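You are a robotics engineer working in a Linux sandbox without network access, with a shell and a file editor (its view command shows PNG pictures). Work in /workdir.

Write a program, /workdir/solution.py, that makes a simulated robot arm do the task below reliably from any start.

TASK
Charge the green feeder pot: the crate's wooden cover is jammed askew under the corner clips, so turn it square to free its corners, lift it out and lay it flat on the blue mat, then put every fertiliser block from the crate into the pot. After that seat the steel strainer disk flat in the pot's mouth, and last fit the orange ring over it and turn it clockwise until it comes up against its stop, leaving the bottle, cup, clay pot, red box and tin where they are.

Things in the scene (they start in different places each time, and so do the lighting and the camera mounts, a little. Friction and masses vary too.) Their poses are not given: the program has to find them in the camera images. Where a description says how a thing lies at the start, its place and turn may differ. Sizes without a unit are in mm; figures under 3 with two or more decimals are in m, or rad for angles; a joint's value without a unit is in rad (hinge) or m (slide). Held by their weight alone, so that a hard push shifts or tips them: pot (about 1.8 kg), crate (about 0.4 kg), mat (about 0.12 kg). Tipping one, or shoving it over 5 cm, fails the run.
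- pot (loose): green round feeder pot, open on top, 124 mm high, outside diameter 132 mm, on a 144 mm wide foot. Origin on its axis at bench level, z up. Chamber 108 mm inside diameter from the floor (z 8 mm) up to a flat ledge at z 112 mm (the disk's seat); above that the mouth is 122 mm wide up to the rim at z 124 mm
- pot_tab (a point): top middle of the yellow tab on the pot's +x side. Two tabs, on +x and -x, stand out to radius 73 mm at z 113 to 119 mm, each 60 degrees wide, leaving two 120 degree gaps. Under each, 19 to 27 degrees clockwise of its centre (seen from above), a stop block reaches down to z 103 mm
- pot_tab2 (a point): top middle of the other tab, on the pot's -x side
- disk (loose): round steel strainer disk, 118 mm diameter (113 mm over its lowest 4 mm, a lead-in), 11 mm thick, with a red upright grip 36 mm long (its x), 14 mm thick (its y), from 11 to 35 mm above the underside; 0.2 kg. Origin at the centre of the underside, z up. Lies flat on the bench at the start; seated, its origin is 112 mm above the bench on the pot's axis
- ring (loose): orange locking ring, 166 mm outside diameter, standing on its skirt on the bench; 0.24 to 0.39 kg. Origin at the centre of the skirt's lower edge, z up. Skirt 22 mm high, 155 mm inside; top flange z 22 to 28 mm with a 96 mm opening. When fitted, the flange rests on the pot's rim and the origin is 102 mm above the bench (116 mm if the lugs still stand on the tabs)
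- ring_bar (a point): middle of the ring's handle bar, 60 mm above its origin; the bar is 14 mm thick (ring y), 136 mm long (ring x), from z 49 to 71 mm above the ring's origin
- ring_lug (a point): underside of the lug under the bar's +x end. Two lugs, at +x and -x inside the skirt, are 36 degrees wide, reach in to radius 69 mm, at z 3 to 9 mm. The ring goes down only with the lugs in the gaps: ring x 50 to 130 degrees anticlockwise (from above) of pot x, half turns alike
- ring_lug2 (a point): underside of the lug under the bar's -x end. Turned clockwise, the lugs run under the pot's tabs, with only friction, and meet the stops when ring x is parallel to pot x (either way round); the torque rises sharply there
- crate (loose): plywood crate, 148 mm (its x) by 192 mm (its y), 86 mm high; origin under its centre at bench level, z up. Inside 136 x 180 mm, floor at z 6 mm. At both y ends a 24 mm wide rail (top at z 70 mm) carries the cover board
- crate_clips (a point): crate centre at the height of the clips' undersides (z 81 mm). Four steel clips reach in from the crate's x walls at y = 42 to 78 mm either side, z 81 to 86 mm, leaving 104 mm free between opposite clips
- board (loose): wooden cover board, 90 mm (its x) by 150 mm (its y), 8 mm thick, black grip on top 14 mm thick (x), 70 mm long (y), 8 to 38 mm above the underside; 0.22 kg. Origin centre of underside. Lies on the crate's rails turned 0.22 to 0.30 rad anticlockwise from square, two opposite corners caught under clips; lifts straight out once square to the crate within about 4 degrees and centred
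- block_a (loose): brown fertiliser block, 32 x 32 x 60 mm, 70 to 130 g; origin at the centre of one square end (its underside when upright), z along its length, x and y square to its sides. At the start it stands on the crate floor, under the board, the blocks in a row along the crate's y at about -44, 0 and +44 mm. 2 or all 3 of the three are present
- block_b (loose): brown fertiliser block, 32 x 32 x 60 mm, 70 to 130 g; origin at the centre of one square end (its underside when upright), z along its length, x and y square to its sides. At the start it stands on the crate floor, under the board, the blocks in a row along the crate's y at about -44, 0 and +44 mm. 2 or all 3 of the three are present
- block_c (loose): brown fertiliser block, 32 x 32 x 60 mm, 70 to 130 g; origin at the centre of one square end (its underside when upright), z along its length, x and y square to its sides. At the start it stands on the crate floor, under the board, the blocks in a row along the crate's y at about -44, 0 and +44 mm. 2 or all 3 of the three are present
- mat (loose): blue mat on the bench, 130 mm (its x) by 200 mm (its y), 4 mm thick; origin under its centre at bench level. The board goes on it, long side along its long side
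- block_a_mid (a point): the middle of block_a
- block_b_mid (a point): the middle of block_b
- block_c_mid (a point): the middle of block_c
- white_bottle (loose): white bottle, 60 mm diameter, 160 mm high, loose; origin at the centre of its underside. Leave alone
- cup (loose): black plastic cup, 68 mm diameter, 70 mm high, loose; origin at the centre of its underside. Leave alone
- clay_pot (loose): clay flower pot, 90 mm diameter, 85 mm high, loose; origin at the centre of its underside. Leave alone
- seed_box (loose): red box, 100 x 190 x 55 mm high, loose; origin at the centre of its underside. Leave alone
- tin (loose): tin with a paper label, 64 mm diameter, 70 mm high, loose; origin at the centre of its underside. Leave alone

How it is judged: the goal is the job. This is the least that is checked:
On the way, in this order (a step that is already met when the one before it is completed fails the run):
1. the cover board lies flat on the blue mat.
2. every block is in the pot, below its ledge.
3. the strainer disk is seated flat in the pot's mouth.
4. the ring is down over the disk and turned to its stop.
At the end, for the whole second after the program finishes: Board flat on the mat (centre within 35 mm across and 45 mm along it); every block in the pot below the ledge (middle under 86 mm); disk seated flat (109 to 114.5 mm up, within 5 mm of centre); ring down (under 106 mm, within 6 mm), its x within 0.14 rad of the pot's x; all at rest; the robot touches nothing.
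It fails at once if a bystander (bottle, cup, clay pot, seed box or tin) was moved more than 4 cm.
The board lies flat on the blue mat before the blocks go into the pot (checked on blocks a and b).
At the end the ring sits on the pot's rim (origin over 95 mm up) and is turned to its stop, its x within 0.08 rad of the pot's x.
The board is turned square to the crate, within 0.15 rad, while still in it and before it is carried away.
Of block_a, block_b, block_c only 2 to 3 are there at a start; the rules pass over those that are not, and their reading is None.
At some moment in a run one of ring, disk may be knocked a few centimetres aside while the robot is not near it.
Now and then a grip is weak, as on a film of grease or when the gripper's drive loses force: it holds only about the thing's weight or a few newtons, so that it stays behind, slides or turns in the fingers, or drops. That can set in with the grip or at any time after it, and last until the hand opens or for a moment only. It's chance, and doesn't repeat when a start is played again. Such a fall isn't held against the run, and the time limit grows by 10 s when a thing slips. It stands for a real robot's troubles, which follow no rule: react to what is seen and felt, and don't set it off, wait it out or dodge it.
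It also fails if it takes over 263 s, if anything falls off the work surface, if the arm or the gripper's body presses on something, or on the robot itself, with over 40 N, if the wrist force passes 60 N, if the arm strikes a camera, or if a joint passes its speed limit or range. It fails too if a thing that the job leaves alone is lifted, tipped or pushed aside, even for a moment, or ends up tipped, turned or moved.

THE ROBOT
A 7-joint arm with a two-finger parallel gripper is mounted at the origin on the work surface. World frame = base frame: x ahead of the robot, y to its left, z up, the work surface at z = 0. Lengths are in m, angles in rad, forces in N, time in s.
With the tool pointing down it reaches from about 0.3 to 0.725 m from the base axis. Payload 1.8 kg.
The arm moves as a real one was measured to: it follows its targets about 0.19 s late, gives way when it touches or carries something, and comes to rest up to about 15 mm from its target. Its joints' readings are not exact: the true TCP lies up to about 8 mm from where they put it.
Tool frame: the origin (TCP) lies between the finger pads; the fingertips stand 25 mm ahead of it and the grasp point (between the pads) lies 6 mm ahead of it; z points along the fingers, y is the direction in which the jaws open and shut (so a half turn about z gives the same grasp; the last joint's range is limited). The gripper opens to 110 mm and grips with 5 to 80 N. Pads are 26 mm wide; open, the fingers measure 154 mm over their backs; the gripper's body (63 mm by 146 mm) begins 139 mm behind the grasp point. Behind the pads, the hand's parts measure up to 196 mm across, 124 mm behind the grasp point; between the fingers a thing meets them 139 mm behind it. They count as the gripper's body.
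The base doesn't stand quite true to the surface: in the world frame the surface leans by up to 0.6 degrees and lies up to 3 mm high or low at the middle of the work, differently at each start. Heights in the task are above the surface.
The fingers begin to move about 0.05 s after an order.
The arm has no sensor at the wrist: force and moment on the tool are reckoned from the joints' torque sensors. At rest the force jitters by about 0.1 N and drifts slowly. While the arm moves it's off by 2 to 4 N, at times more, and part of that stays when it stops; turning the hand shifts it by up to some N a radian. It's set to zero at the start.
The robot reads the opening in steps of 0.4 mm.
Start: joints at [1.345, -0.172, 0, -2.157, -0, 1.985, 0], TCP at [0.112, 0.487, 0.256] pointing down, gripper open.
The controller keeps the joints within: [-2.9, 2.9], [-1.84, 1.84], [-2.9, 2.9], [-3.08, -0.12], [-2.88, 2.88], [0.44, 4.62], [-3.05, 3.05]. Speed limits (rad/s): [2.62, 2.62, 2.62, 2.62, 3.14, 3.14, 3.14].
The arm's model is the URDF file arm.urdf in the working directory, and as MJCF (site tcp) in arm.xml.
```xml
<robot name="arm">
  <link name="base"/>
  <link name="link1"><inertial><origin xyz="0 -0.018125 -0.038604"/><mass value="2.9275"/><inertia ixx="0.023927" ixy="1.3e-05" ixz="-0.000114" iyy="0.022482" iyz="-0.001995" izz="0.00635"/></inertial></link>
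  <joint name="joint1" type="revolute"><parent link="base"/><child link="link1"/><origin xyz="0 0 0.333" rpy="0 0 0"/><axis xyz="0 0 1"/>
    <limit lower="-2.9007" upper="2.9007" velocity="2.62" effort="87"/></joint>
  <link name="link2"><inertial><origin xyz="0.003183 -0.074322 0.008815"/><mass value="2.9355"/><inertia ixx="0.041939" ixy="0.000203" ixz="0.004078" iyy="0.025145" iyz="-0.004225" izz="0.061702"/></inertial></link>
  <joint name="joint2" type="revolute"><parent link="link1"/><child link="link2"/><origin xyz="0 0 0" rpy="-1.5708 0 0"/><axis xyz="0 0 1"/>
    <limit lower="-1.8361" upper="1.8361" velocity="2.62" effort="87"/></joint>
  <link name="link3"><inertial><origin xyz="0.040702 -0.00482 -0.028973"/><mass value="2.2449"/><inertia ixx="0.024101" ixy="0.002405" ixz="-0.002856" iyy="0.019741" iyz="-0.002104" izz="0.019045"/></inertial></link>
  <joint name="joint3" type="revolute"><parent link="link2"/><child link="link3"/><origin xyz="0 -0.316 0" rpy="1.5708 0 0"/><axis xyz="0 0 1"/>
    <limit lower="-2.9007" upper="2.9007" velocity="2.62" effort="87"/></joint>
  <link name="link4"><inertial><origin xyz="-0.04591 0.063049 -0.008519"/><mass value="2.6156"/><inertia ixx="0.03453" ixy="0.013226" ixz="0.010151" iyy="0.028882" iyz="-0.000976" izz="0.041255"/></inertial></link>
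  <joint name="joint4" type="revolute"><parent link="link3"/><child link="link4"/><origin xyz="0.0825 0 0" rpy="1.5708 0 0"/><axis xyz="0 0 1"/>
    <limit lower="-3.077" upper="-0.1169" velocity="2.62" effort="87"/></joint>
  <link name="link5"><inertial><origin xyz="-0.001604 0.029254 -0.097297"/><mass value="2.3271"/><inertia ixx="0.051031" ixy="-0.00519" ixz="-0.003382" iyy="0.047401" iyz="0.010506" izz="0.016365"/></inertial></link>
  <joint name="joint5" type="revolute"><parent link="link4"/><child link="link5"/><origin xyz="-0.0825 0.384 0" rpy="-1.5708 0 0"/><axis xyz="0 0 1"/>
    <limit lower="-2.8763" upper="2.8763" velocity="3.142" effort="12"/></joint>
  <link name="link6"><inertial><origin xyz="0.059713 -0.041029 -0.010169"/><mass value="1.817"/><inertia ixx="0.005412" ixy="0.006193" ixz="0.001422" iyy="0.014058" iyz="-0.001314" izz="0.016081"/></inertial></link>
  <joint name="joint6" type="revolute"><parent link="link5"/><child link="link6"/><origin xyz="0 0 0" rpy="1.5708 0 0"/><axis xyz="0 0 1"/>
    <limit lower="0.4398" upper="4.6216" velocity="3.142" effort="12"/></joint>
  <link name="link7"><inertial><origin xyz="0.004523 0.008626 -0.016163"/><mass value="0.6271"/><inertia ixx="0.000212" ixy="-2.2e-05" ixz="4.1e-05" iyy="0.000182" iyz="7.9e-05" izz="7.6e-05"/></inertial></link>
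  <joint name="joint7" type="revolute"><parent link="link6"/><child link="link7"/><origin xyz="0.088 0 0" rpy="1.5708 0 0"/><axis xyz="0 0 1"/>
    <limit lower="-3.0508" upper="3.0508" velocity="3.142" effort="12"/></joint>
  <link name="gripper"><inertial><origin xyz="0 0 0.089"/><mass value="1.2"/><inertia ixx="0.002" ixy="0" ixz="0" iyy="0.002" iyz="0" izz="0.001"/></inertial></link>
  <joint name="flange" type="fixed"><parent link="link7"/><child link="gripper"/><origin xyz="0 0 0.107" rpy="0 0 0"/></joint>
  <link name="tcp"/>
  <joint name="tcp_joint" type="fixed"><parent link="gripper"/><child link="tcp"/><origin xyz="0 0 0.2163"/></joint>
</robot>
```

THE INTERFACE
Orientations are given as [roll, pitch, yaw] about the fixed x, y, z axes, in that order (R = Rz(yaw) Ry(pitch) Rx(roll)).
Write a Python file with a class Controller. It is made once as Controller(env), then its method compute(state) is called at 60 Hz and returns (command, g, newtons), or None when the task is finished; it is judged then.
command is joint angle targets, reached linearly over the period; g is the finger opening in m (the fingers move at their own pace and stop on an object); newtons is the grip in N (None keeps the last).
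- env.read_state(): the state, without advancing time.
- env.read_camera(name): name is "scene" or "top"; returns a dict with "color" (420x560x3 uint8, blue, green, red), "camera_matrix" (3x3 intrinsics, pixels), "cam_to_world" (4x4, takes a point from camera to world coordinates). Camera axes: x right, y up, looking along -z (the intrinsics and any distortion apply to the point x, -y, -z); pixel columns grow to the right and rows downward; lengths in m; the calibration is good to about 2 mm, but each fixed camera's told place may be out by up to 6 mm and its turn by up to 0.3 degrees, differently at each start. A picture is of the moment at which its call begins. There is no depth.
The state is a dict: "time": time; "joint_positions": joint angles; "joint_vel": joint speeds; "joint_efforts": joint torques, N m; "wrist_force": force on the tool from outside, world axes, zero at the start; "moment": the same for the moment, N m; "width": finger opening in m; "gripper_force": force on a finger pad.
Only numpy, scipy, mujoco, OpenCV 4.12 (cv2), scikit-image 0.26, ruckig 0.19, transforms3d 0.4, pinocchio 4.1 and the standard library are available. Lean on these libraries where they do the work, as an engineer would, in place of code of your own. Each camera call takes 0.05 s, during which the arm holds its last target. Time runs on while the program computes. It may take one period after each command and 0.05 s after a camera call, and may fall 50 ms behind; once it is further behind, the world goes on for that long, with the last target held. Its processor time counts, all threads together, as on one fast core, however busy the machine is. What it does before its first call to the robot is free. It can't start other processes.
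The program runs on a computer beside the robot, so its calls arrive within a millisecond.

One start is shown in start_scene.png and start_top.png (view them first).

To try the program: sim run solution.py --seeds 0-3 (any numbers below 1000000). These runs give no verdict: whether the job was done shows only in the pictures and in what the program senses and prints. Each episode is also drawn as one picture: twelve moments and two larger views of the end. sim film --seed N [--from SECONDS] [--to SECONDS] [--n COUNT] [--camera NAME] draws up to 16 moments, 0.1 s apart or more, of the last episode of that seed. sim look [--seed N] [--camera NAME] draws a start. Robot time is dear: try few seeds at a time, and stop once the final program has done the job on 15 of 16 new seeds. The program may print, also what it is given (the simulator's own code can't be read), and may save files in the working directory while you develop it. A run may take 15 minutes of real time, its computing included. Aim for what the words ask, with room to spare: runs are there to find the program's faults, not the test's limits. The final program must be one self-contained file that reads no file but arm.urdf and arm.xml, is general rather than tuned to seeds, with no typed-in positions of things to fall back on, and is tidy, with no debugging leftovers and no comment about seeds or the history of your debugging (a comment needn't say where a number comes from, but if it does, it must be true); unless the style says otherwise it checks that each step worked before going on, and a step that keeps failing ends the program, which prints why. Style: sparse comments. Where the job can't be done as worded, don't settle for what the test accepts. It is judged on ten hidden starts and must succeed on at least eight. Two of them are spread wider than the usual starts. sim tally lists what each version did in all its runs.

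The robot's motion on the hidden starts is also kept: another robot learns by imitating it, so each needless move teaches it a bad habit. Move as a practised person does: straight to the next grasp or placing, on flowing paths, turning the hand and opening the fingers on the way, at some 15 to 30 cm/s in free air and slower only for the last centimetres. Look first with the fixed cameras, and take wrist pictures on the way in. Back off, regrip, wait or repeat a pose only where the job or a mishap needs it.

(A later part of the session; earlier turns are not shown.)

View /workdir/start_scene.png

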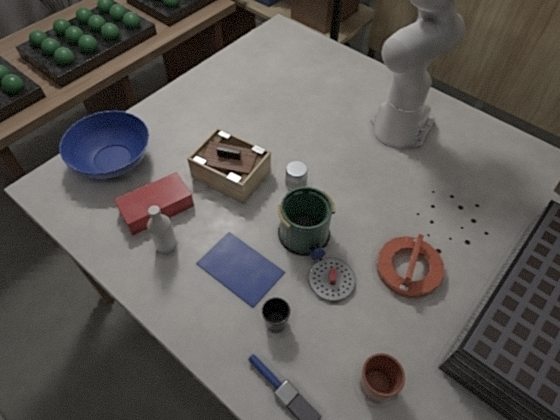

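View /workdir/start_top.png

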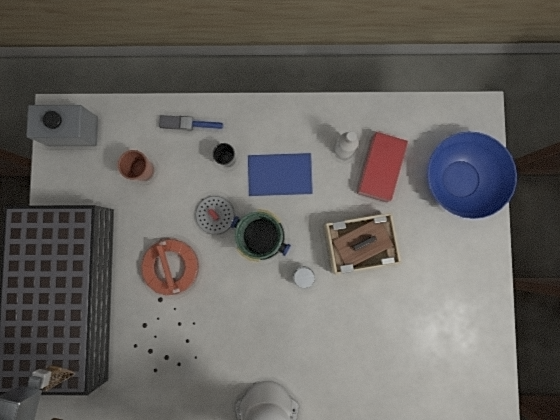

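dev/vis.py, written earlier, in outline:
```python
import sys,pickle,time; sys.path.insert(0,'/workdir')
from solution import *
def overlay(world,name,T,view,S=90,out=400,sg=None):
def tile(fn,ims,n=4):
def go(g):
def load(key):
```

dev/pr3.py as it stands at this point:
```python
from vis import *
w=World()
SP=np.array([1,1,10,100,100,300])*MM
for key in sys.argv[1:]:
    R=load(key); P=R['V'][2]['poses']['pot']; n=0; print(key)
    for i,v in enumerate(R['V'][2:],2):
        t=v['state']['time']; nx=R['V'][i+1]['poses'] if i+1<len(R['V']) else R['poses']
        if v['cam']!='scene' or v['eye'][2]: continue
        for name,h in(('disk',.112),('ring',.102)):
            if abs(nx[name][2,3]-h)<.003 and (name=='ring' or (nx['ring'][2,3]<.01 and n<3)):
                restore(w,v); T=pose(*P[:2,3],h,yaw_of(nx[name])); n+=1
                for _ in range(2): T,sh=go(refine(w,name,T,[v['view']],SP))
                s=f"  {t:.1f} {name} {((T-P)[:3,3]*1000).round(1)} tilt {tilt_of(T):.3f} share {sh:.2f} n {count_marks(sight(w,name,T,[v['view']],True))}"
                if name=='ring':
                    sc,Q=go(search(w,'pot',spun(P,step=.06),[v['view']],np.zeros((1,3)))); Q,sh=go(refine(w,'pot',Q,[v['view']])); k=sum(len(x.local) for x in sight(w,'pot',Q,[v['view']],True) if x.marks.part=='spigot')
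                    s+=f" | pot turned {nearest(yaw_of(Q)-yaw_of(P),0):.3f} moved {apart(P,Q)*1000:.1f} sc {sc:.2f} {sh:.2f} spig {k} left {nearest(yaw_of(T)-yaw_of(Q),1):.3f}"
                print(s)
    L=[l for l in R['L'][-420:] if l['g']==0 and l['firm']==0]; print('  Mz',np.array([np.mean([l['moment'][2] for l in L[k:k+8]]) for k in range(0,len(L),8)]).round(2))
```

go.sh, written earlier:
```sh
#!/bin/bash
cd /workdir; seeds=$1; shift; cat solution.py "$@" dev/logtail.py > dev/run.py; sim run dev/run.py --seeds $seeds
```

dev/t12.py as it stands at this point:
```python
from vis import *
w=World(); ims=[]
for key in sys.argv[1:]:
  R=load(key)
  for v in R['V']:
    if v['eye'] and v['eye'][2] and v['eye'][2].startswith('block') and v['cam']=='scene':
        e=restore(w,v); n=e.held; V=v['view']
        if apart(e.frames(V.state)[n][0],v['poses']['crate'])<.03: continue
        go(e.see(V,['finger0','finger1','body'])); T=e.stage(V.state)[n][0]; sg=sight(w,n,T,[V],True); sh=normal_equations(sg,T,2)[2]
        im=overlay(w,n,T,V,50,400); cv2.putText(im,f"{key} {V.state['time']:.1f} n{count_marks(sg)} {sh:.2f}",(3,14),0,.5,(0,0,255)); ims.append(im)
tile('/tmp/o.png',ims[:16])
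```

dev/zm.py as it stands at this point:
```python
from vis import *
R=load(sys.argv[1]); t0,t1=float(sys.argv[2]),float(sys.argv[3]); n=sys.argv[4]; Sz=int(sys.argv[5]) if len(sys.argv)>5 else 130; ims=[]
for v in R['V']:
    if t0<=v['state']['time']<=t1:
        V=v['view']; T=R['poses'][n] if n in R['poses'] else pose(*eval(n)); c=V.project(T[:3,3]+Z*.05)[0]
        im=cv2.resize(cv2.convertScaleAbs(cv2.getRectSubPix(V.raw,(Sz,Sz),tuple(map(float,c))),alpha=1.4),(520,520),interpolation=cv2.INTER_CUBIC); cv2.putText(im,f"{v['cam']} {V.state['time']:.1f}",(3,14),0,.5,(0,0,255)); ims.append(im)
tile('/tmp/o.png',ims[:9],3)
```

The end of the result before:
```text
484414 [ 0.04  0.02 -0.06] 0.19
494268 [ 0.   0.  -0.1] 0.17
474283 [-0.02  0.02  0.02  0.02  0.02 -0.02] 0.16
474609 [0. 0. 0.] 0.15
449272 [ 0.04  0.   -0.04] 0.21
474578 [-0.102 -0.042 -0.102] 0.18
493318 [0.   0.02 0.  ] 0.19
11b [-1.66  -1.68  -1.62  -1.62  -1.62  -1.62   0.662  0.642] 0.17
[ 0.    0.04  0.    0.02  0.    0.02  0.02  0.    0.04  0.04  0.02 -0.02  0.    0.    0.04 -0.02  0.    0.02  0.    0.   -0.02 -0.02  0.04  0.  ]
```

```bash
cd /workdir && cat > dev/pa.py <<'E'
PLAN=[('board','frm>.05'),('block','pot<.13 and z>.18'),('disk','pot<.045'),('ring','pot<.055')]
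E
time dev/go.sh 12-13 dev/pa.py dev/fault.py | grep -v "scan_crate\|see "
```

```text
seed 12: ran (75.26 s, 0.46 s of it while the program computed)
  peaks (forces smoothed over 0.04 s; joint_speed as a share of its limit): {'wrist_N': 11.39, 'joint_speed': 0.6}
  printed:
    [5.2]   pick board True 0.0116 [  0.5  -0.  -15.2]
    [7.3] FAULT ('board', 'frm>.05') [ 0.414 -0.331  0.181]
    [7.7] Trying again: the board slipped out of the fingers
    [8.9]   find_nearby board False
    [13.3]   find_fallen board True [ 0.595 -0.226  0.004] tilt 0.0
    [16.5]   pick board True 0.0116 [ -0.4  -0.  -15.4]
    [19.5]   set_down board 0.0031 off [ 0.3 -0.7]
    [23.6]   pick block0 True 0.0299 [ 7.  0. -8.]
    [25.7] FAULT ('block', 'pot<.13 and z>.18') [ 0.445 -0.171  0.211]
    [26.0] Trying again: the block slipped out of the fingers
    [27.1]   find_nearby block0 False
    [30.3]   find_fallen_block block0 True [ 0.675 -0.279  0.016] tilt 1.5708
    [34.1]   pick block1 True 0.0299 [ 7.5  0.  -7.4]
    [34.2] Trying again: the grip on the block has gone weak
    [35.0]   release block in-hand fix [ 0.1  0.  -0.   0.   0.   0. ]
    [35.3]   pick block1 True 0.0295 [ 7.7 -0.  -7.6]
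    [39.3]   release block in-hand fix [-1.6 -0.  -0.6 -0.2  0.1 -0.4]
    [42.5]   pick block2 True 0.0295 [-7. -0. -8.]
    [46.5]   release block in-hand fix [ 0.1 -0.   0.  -0.  -0.   0. ]
    [51.5]   pick block0 True 0.0307 [ 1.4 -0.  -0.4]
    [55.5]   release block in-hand fix [ 0.1 -0.   0.  -0.  -0.1 -0. ]
    [59.1]   pick disk True 0.0105 [  1.4   0.  -15.8]
    [61.4] FAULT ('disk', 'pot<.045') [ 0.461 -0.007  0.182]
    [61.8] Trying again: the disk slipped out of the fingers
    [62.8]   find_nearby disk True [ 0.477 -0.048  0.112] tilt 0.0
    [63.0]   confirm ring False
    [63.1]   find_on_bench ring True [0.604 0.286 0.   ] tilt 0.0
    [63.1] The ring has been moved
    [66.0]   pick ring True 0.0101 [ -0.4  -0.  -52.5]
    [68.2] FAULT ('ring', 'pot<.055') [0.494 0.001 0.18 ]
    [68.6] Trying again: the ring slipped out of the fingers
    [69.7]   find_nearby ring True [ 0.474 -0.047  0.102] tilt 0.0
    [70.7]   pick ring True 0.0101 [  0.   -0.  -53.6]
    [72.9]   turn_ring -0.0352
    [73.9] Done: cover on the mat, 3 blocks in the pot, disk seated, ring at its stop
    [73.9] log 470404
seed 13: ran (76.33 s, 0.59 s of it while the program computed)
  peaks (forces smoothed over 0.04 s; joint_speed as a share of its limit): {'wrist_N': 6.61, 'joint_speed': 0.61}
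  printed:
    [5.5]   pick board True 0.0116 [  0.5  -0.  -15.3]
    [7.7] FAULT ('board', 'frm>.05') [ 0.499 -0.362  0.181]
    [8.1] Trying again: the board slipped out of the fingers
    [9.3]   find_nearby board False
    [13.8]   find_fallen board True [ 0.597 -0.255  0.   ] tilt 0.0
    [17.2]   pick board True 0.0116 [  0.7   0.  -15.5]
    [20.8]   set_down board -0.0002 off [0.9 0.3]
    [25.2]   pick block0 True 0.0299 [ 7.4 -0.  -7.5]
    [27.7] FAULT ('block', 'pot<.13 and z>.18') [ 0.513 -0.071  0.211]
    [28.1] Trying again: the block slipped out of the fingers
    [29.2]   find_nearby block0 False
    [32.3]   find_fallen_block block0 True [ 0.526 -0.065  0.016] tilt 1.5708
    [36.6]   pick block1 True 0.0299 [ 7.6  0.  -7.4]
    [41.0]   release block in-hand fix [-2.8  0.  -0.7  0.1  0.3  0.3]
    [44.6]   pick block2 True 0.0299 [-7.4  0.  -8. ]
    [49.1]   release block in-hand fix [-0.  -0.   0.   0.3  0.2 -0.4]
    [52.5]   pick block0 True 0.0299 [-0.1 -0.   4.9]
    [52.5] Trying again: the grip on the block has gone weak
    [53.3]   release block in-hand fix [-0.  -0.   0.1  0.   0.   0. ]
    [53.6]   pick block0 True 0.0292 [-0.  -0.   4.9]
    [57.4]   release block in-hand fix [-0.5  0.   0.2  0.1  0.3  0.2]
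    [60.6]   pick disk True 0.0108 [  0.6   0.  -16. ]
    [62.6] FAULT ('disk', 'pot<.045') [0.504 0.098 0.182]
    [63.0] Trying again: the disk slipped out of the fingers
    [64.0]   find_nearby disk True [0.525 0.06  0.112] tilt 0.0
    [64.2]   confirm ring False
    [64.3]   find_on_bench ring True [0.618 0.294 0.   ] tilt 0.0
    [64.3] The ring has been moved
    [67.4]   pick ring True 0.0101 [ -0.2   0.  -52.6]
    [69.2] FAULT ('ring', 'pot<.055') [0.544 0.106 0.18 ]
    [69.7] Trying again: the ring slipped out of the fingers
    [70.7]   find_nearby ring True [0.523 0.058 0.102] tilt 0.0
    [71.8]   pick ring True 0.0101 [  0.3  -0.  -53.7]
    [74.0]   turn_ring -0.0312
    [74.9] Done: cover on the mat, 3 blocks in the pot, disk seated, ring at its stop
    [74.9] log 501600
seed 12 drawn, picture: /workdir/pics/film_45_12.png
seed 13 drawn, picture: /workdir/pics/film_45_13.png
2 run

real	4m39.388s
user	0m0.084s
sys	0m0.046s
```

```bash
cd /workdir && cat > dev/inpot.py <<'E'
from vis import *
ims=[]
for key in sys.argv[1:]:
    R=load(key); P=R['V'][2]['poses']['pot']
    i=[i for i,v in enumerate(R['V']) if v['eye'] and v['eye'][2]=='disk'][0]
    for v in R['V'][i-2:i]:
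        V=v['view']; c=V.project(P[:3,3]+Z*.09)[0]; im=cv2.resize(np.uint8(255*(cv2.getRectSubPix(V.raw,(80,80),tuple(map(float,c)))/255)**.6),(400,400),interpolation=cv2.INTER_CUBIC); cv2.putText(im,f"{key} {V.state['time']:.1f}",(3,14),0,.5,(0,0,255)); ims.append(im)
tile('/tmp/o.png',ims,4)
E
python dev/inpot.py 470404 501600; python dev/pr3.py 470404 501600; sim film --seed 12 --from 56 --to 60 --n 2 --camera top;  sim film --seed 13 --from 58.5 --to 60.5 --n 2 --camera top
```

View /tmp/o.png

View /workdir/pics/film_45_12.png

```text
470404
  62.7 disk [  1.   -1.3 112.6] tilt 0.009 share 0.94 n 60
  62.8 disk [  1.1  -1.3 112.6] tilt 0.009 share 0.95 n 58
  62.9 disk [  1.   -1.3 112.6] tilt 0.010 share 0.95 n 58
  69.5 ring [ -0.6   0.3 103.5] tilt 0.009 share 0.78 n 204 | pot turned -0.003 moved 1.1 sc 0.73 0.84 spig 7 left 1.242
  69.7 ring [ -0.4   0.2 103.6] tilt 0.014 share 0.79 n 203 | pot turned -0.002 moved 1.3 sc 0.73 0.81 spig 7 left 1.246
  69.7 ring [ -0.6   0.4 103.4] tilt 0.007 share 0.79 n 204 | pot turned -0.007 moved 1.0 sc 0.73 0.83 spig 7 left 1.245
  69.8 ring [ -0.7   0.5 103.5] tilt 0.004 share 0.62 n 208 | pot turned -0.005 moved 1.2 sc 0.73 0.81 spig 7 left -0.156
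  73.4 ring [  0.3  -0.8 101.3] tilt 0.006 share 0.84 n 177 | pot turned -0.006 moved 1.3 sc 0.72 0.83 spig 7 left 0.001
  Mz [0.19 0.41 0.36 0.4  0.37 0.34 0.32 0.25 0.33 0.49 0.42 0.54 0.5  0.45 0.5  0.49 0.61 0.38 0.46 0.65 0.66]
501600
  63.9 disk [ -0.9   1.5 111. ] tilt 0.020 share 0.94 n 60
  64.0 disk [ -0.9   1.5 111.1] tilt 0.018 share 0.94 n 60
  64.1 disk [ -1.    1.6 111.1] tilt 0.020 share 0.95 n 60
  70.5 ring [ -0.8   0.1 104.1] tilt 0.004 share 0.77 n 193 | pot turned -0.026 moved 0.9 sc 0.74 0.91 spig 8 left 1.274
  70.7 ring [ -1.    0.1 103.9] tilt 0.003 share 0.74 n 193 | pot turned -0.023 moved 0.8 sc 0.74 0.91 spig 8 left 1.270
  70.8 ring [ -1.    0.1 103.9] tilt 0.004 share 0.74 n 193 | pot turned -0.022 moved 0.9 sc 0.74 0.91 spig 8 left 1.271
  70.8 ring [ -0.7   0.1 104.1] tilt 0.010 share 0.70 n 208 | pot turned -0.026 moved 0.8 sc 0.74 0.91 spig 8 left 0.084
  74.4 ring [  0.1  -0.3 101.4] tilt 0.005 share 0.77 n 171 | pot turned -0.023 moved 0.9 sc 0.75 0.91 spig 8 left 0.035
  Mz [ 0.17  0.05  0.16  0.19  0.18  0.22  0.13  0.17 -0.13 -0.08 -0.03 -0.18 -0.28 -0.24 -0.29 -0.44 -0.36 -0.39 -0.23  0.01 -0.04]
picture: /workdir/pics/part_3_12.png
picture: /workdir/pics/part_4_13.png
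```

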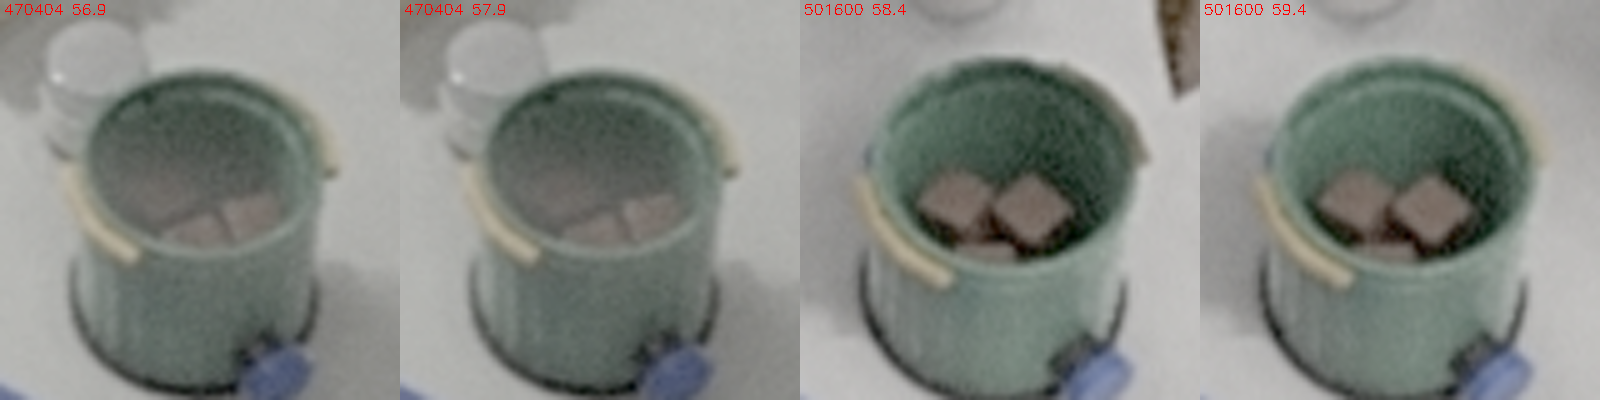

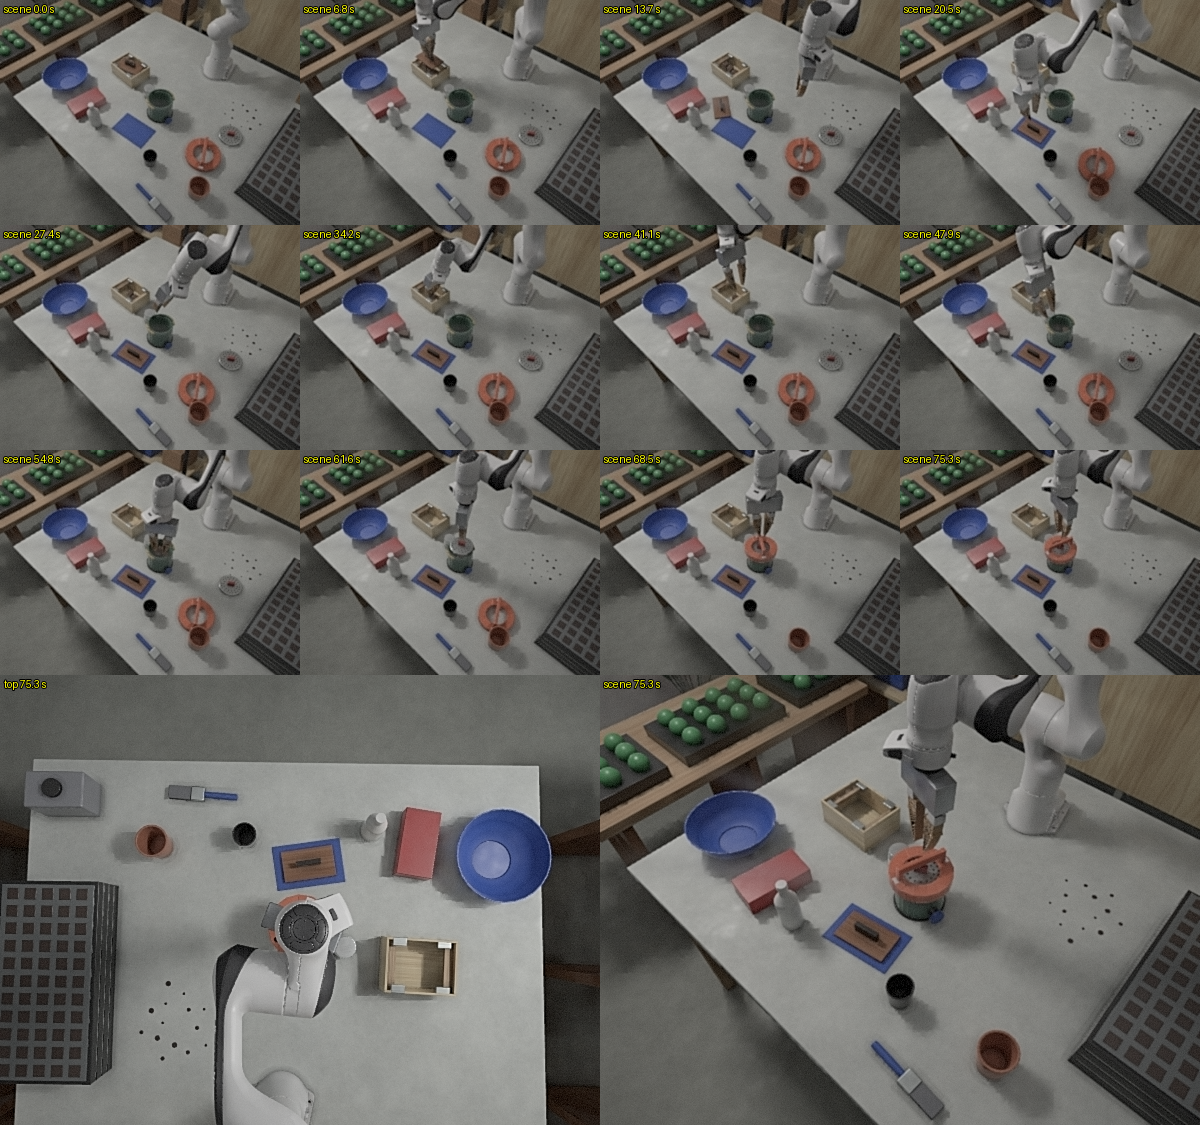

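```bash
cd /workdir && sim tally | tail -8; python - <<'E'
import sys; sys.path.insert(0,'dev')
from vis import *
R=load('470404')
for l in R['L']:
    if 50.3<l['time']<51.6 and int(l['time']*60)%4==0: print(round(l['time'],2),l['hand'][:3,3],l['wrist_force'],l['width'])
E
python dev/zm.py 470404 27 51 "(.675,-.279,-.03)" 110
```

View /tmp/o.png

```text
version 7, dev/run.py: 4 runs, on seeds 6-9; peak wrist force 13 N, highest fall 7 mm, largest shift of a thing to be left alone 0 mm
version 8, dev/run.py: 1 runs, on seeds 10; peak wrist force 6 N, highest fall 152 mm, largest shift of a thing to be left alone 0 mm
version 9, dev/run.py: 1 runs, on seeds 11; peak wrist force 6 N, highest fall 98 mm, largest shift of a thing to be left alone 1 mm
version 10, dev/run.py: 1 runs, on seeds 11; peak wrist force 53 N, highest fall 127 mm, largest shift of a thing to be left alone 82 mm
version 11, dev/run.py: 1 runs, on seeds 11; peak wrist force 7 N, highest fall 116 mm, largest shift of a thing to be left alone 2 mm
version 12, dev/run.py: 1 runs, on seeds 11; peak wrist force 7 N, highest fall 120 mm, largest shift of a thing to be left alone 7 mm
version 13, dev/run.py: 2 runs, on seeds 12-13; peak wrist force 11 N, highest fall 195 mm, largest shift of a thing to be left alone 8 mm
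The program as it stands hasn't run.
50.34 [ 0.676 -0.28   0.095] [0.113 1.794 1.255] 0.050116
50.48 [ 0.676 -0.28   0.081] [-0.157  1.506  0.101] 0.050116
50.54 [ 0.676 -0.279  0.074] [-0.503  1.439  0.805] 0.050116
50.61 [ 0.676 -0.279  0.067] [-0.145  0.956  0.935] 0.050116
50.67 [ 0.676 -0.279  0.059] [-1.44   0.567  1.397] 0.050116
50.74 [ 0.676 -0.279  0.052] [-1.013  0.884  1.449] 0.050116
50.81 [ 0.675 -0.279  0.044] [-1.098  0.748  0.527] 0.050116
50.88 [ 0.675 -0.279  0.036] [-0.653  2.152  3.031] 0.050116
50.94 [ 0.676 -0.279  0.029] [0.1   3.802 2.944] 0.050116
51.01 [ 0.676 -0.279  0.023] [-2.031  3.933  4.341] 0.050116
51.08 [ 0.676 -0.279  0.02 ] [-2.349  2.05   5.835] 0.050116
51.14 [ 0.676 -0.279  0.019] [-2.555  2.334  7.533] 0.050116
51.21 [ 0.676 -0.279  0.019] [-2.139  2.739  7.902] 0.050116
51.27 [ 0.675 -0.279  0.019] [-1.286  1.633  4.709] 0.048246
51.34 [ 0.674 -0.278  0.016] [-2.913  3.461 24.643] 0.031042
51.41 [ 0.674 -0.278  0.016] [-0.381  1.983  6.779] 0.030667999999999997
51.48 [ 0.674 -0.278  0.016] [-0.395  2.088  6.106] 0.030667999999999997
51.54 [ 0.674 -0.278  0.016] [-0.474  2.27   5.917] 0.030667999999999997
```

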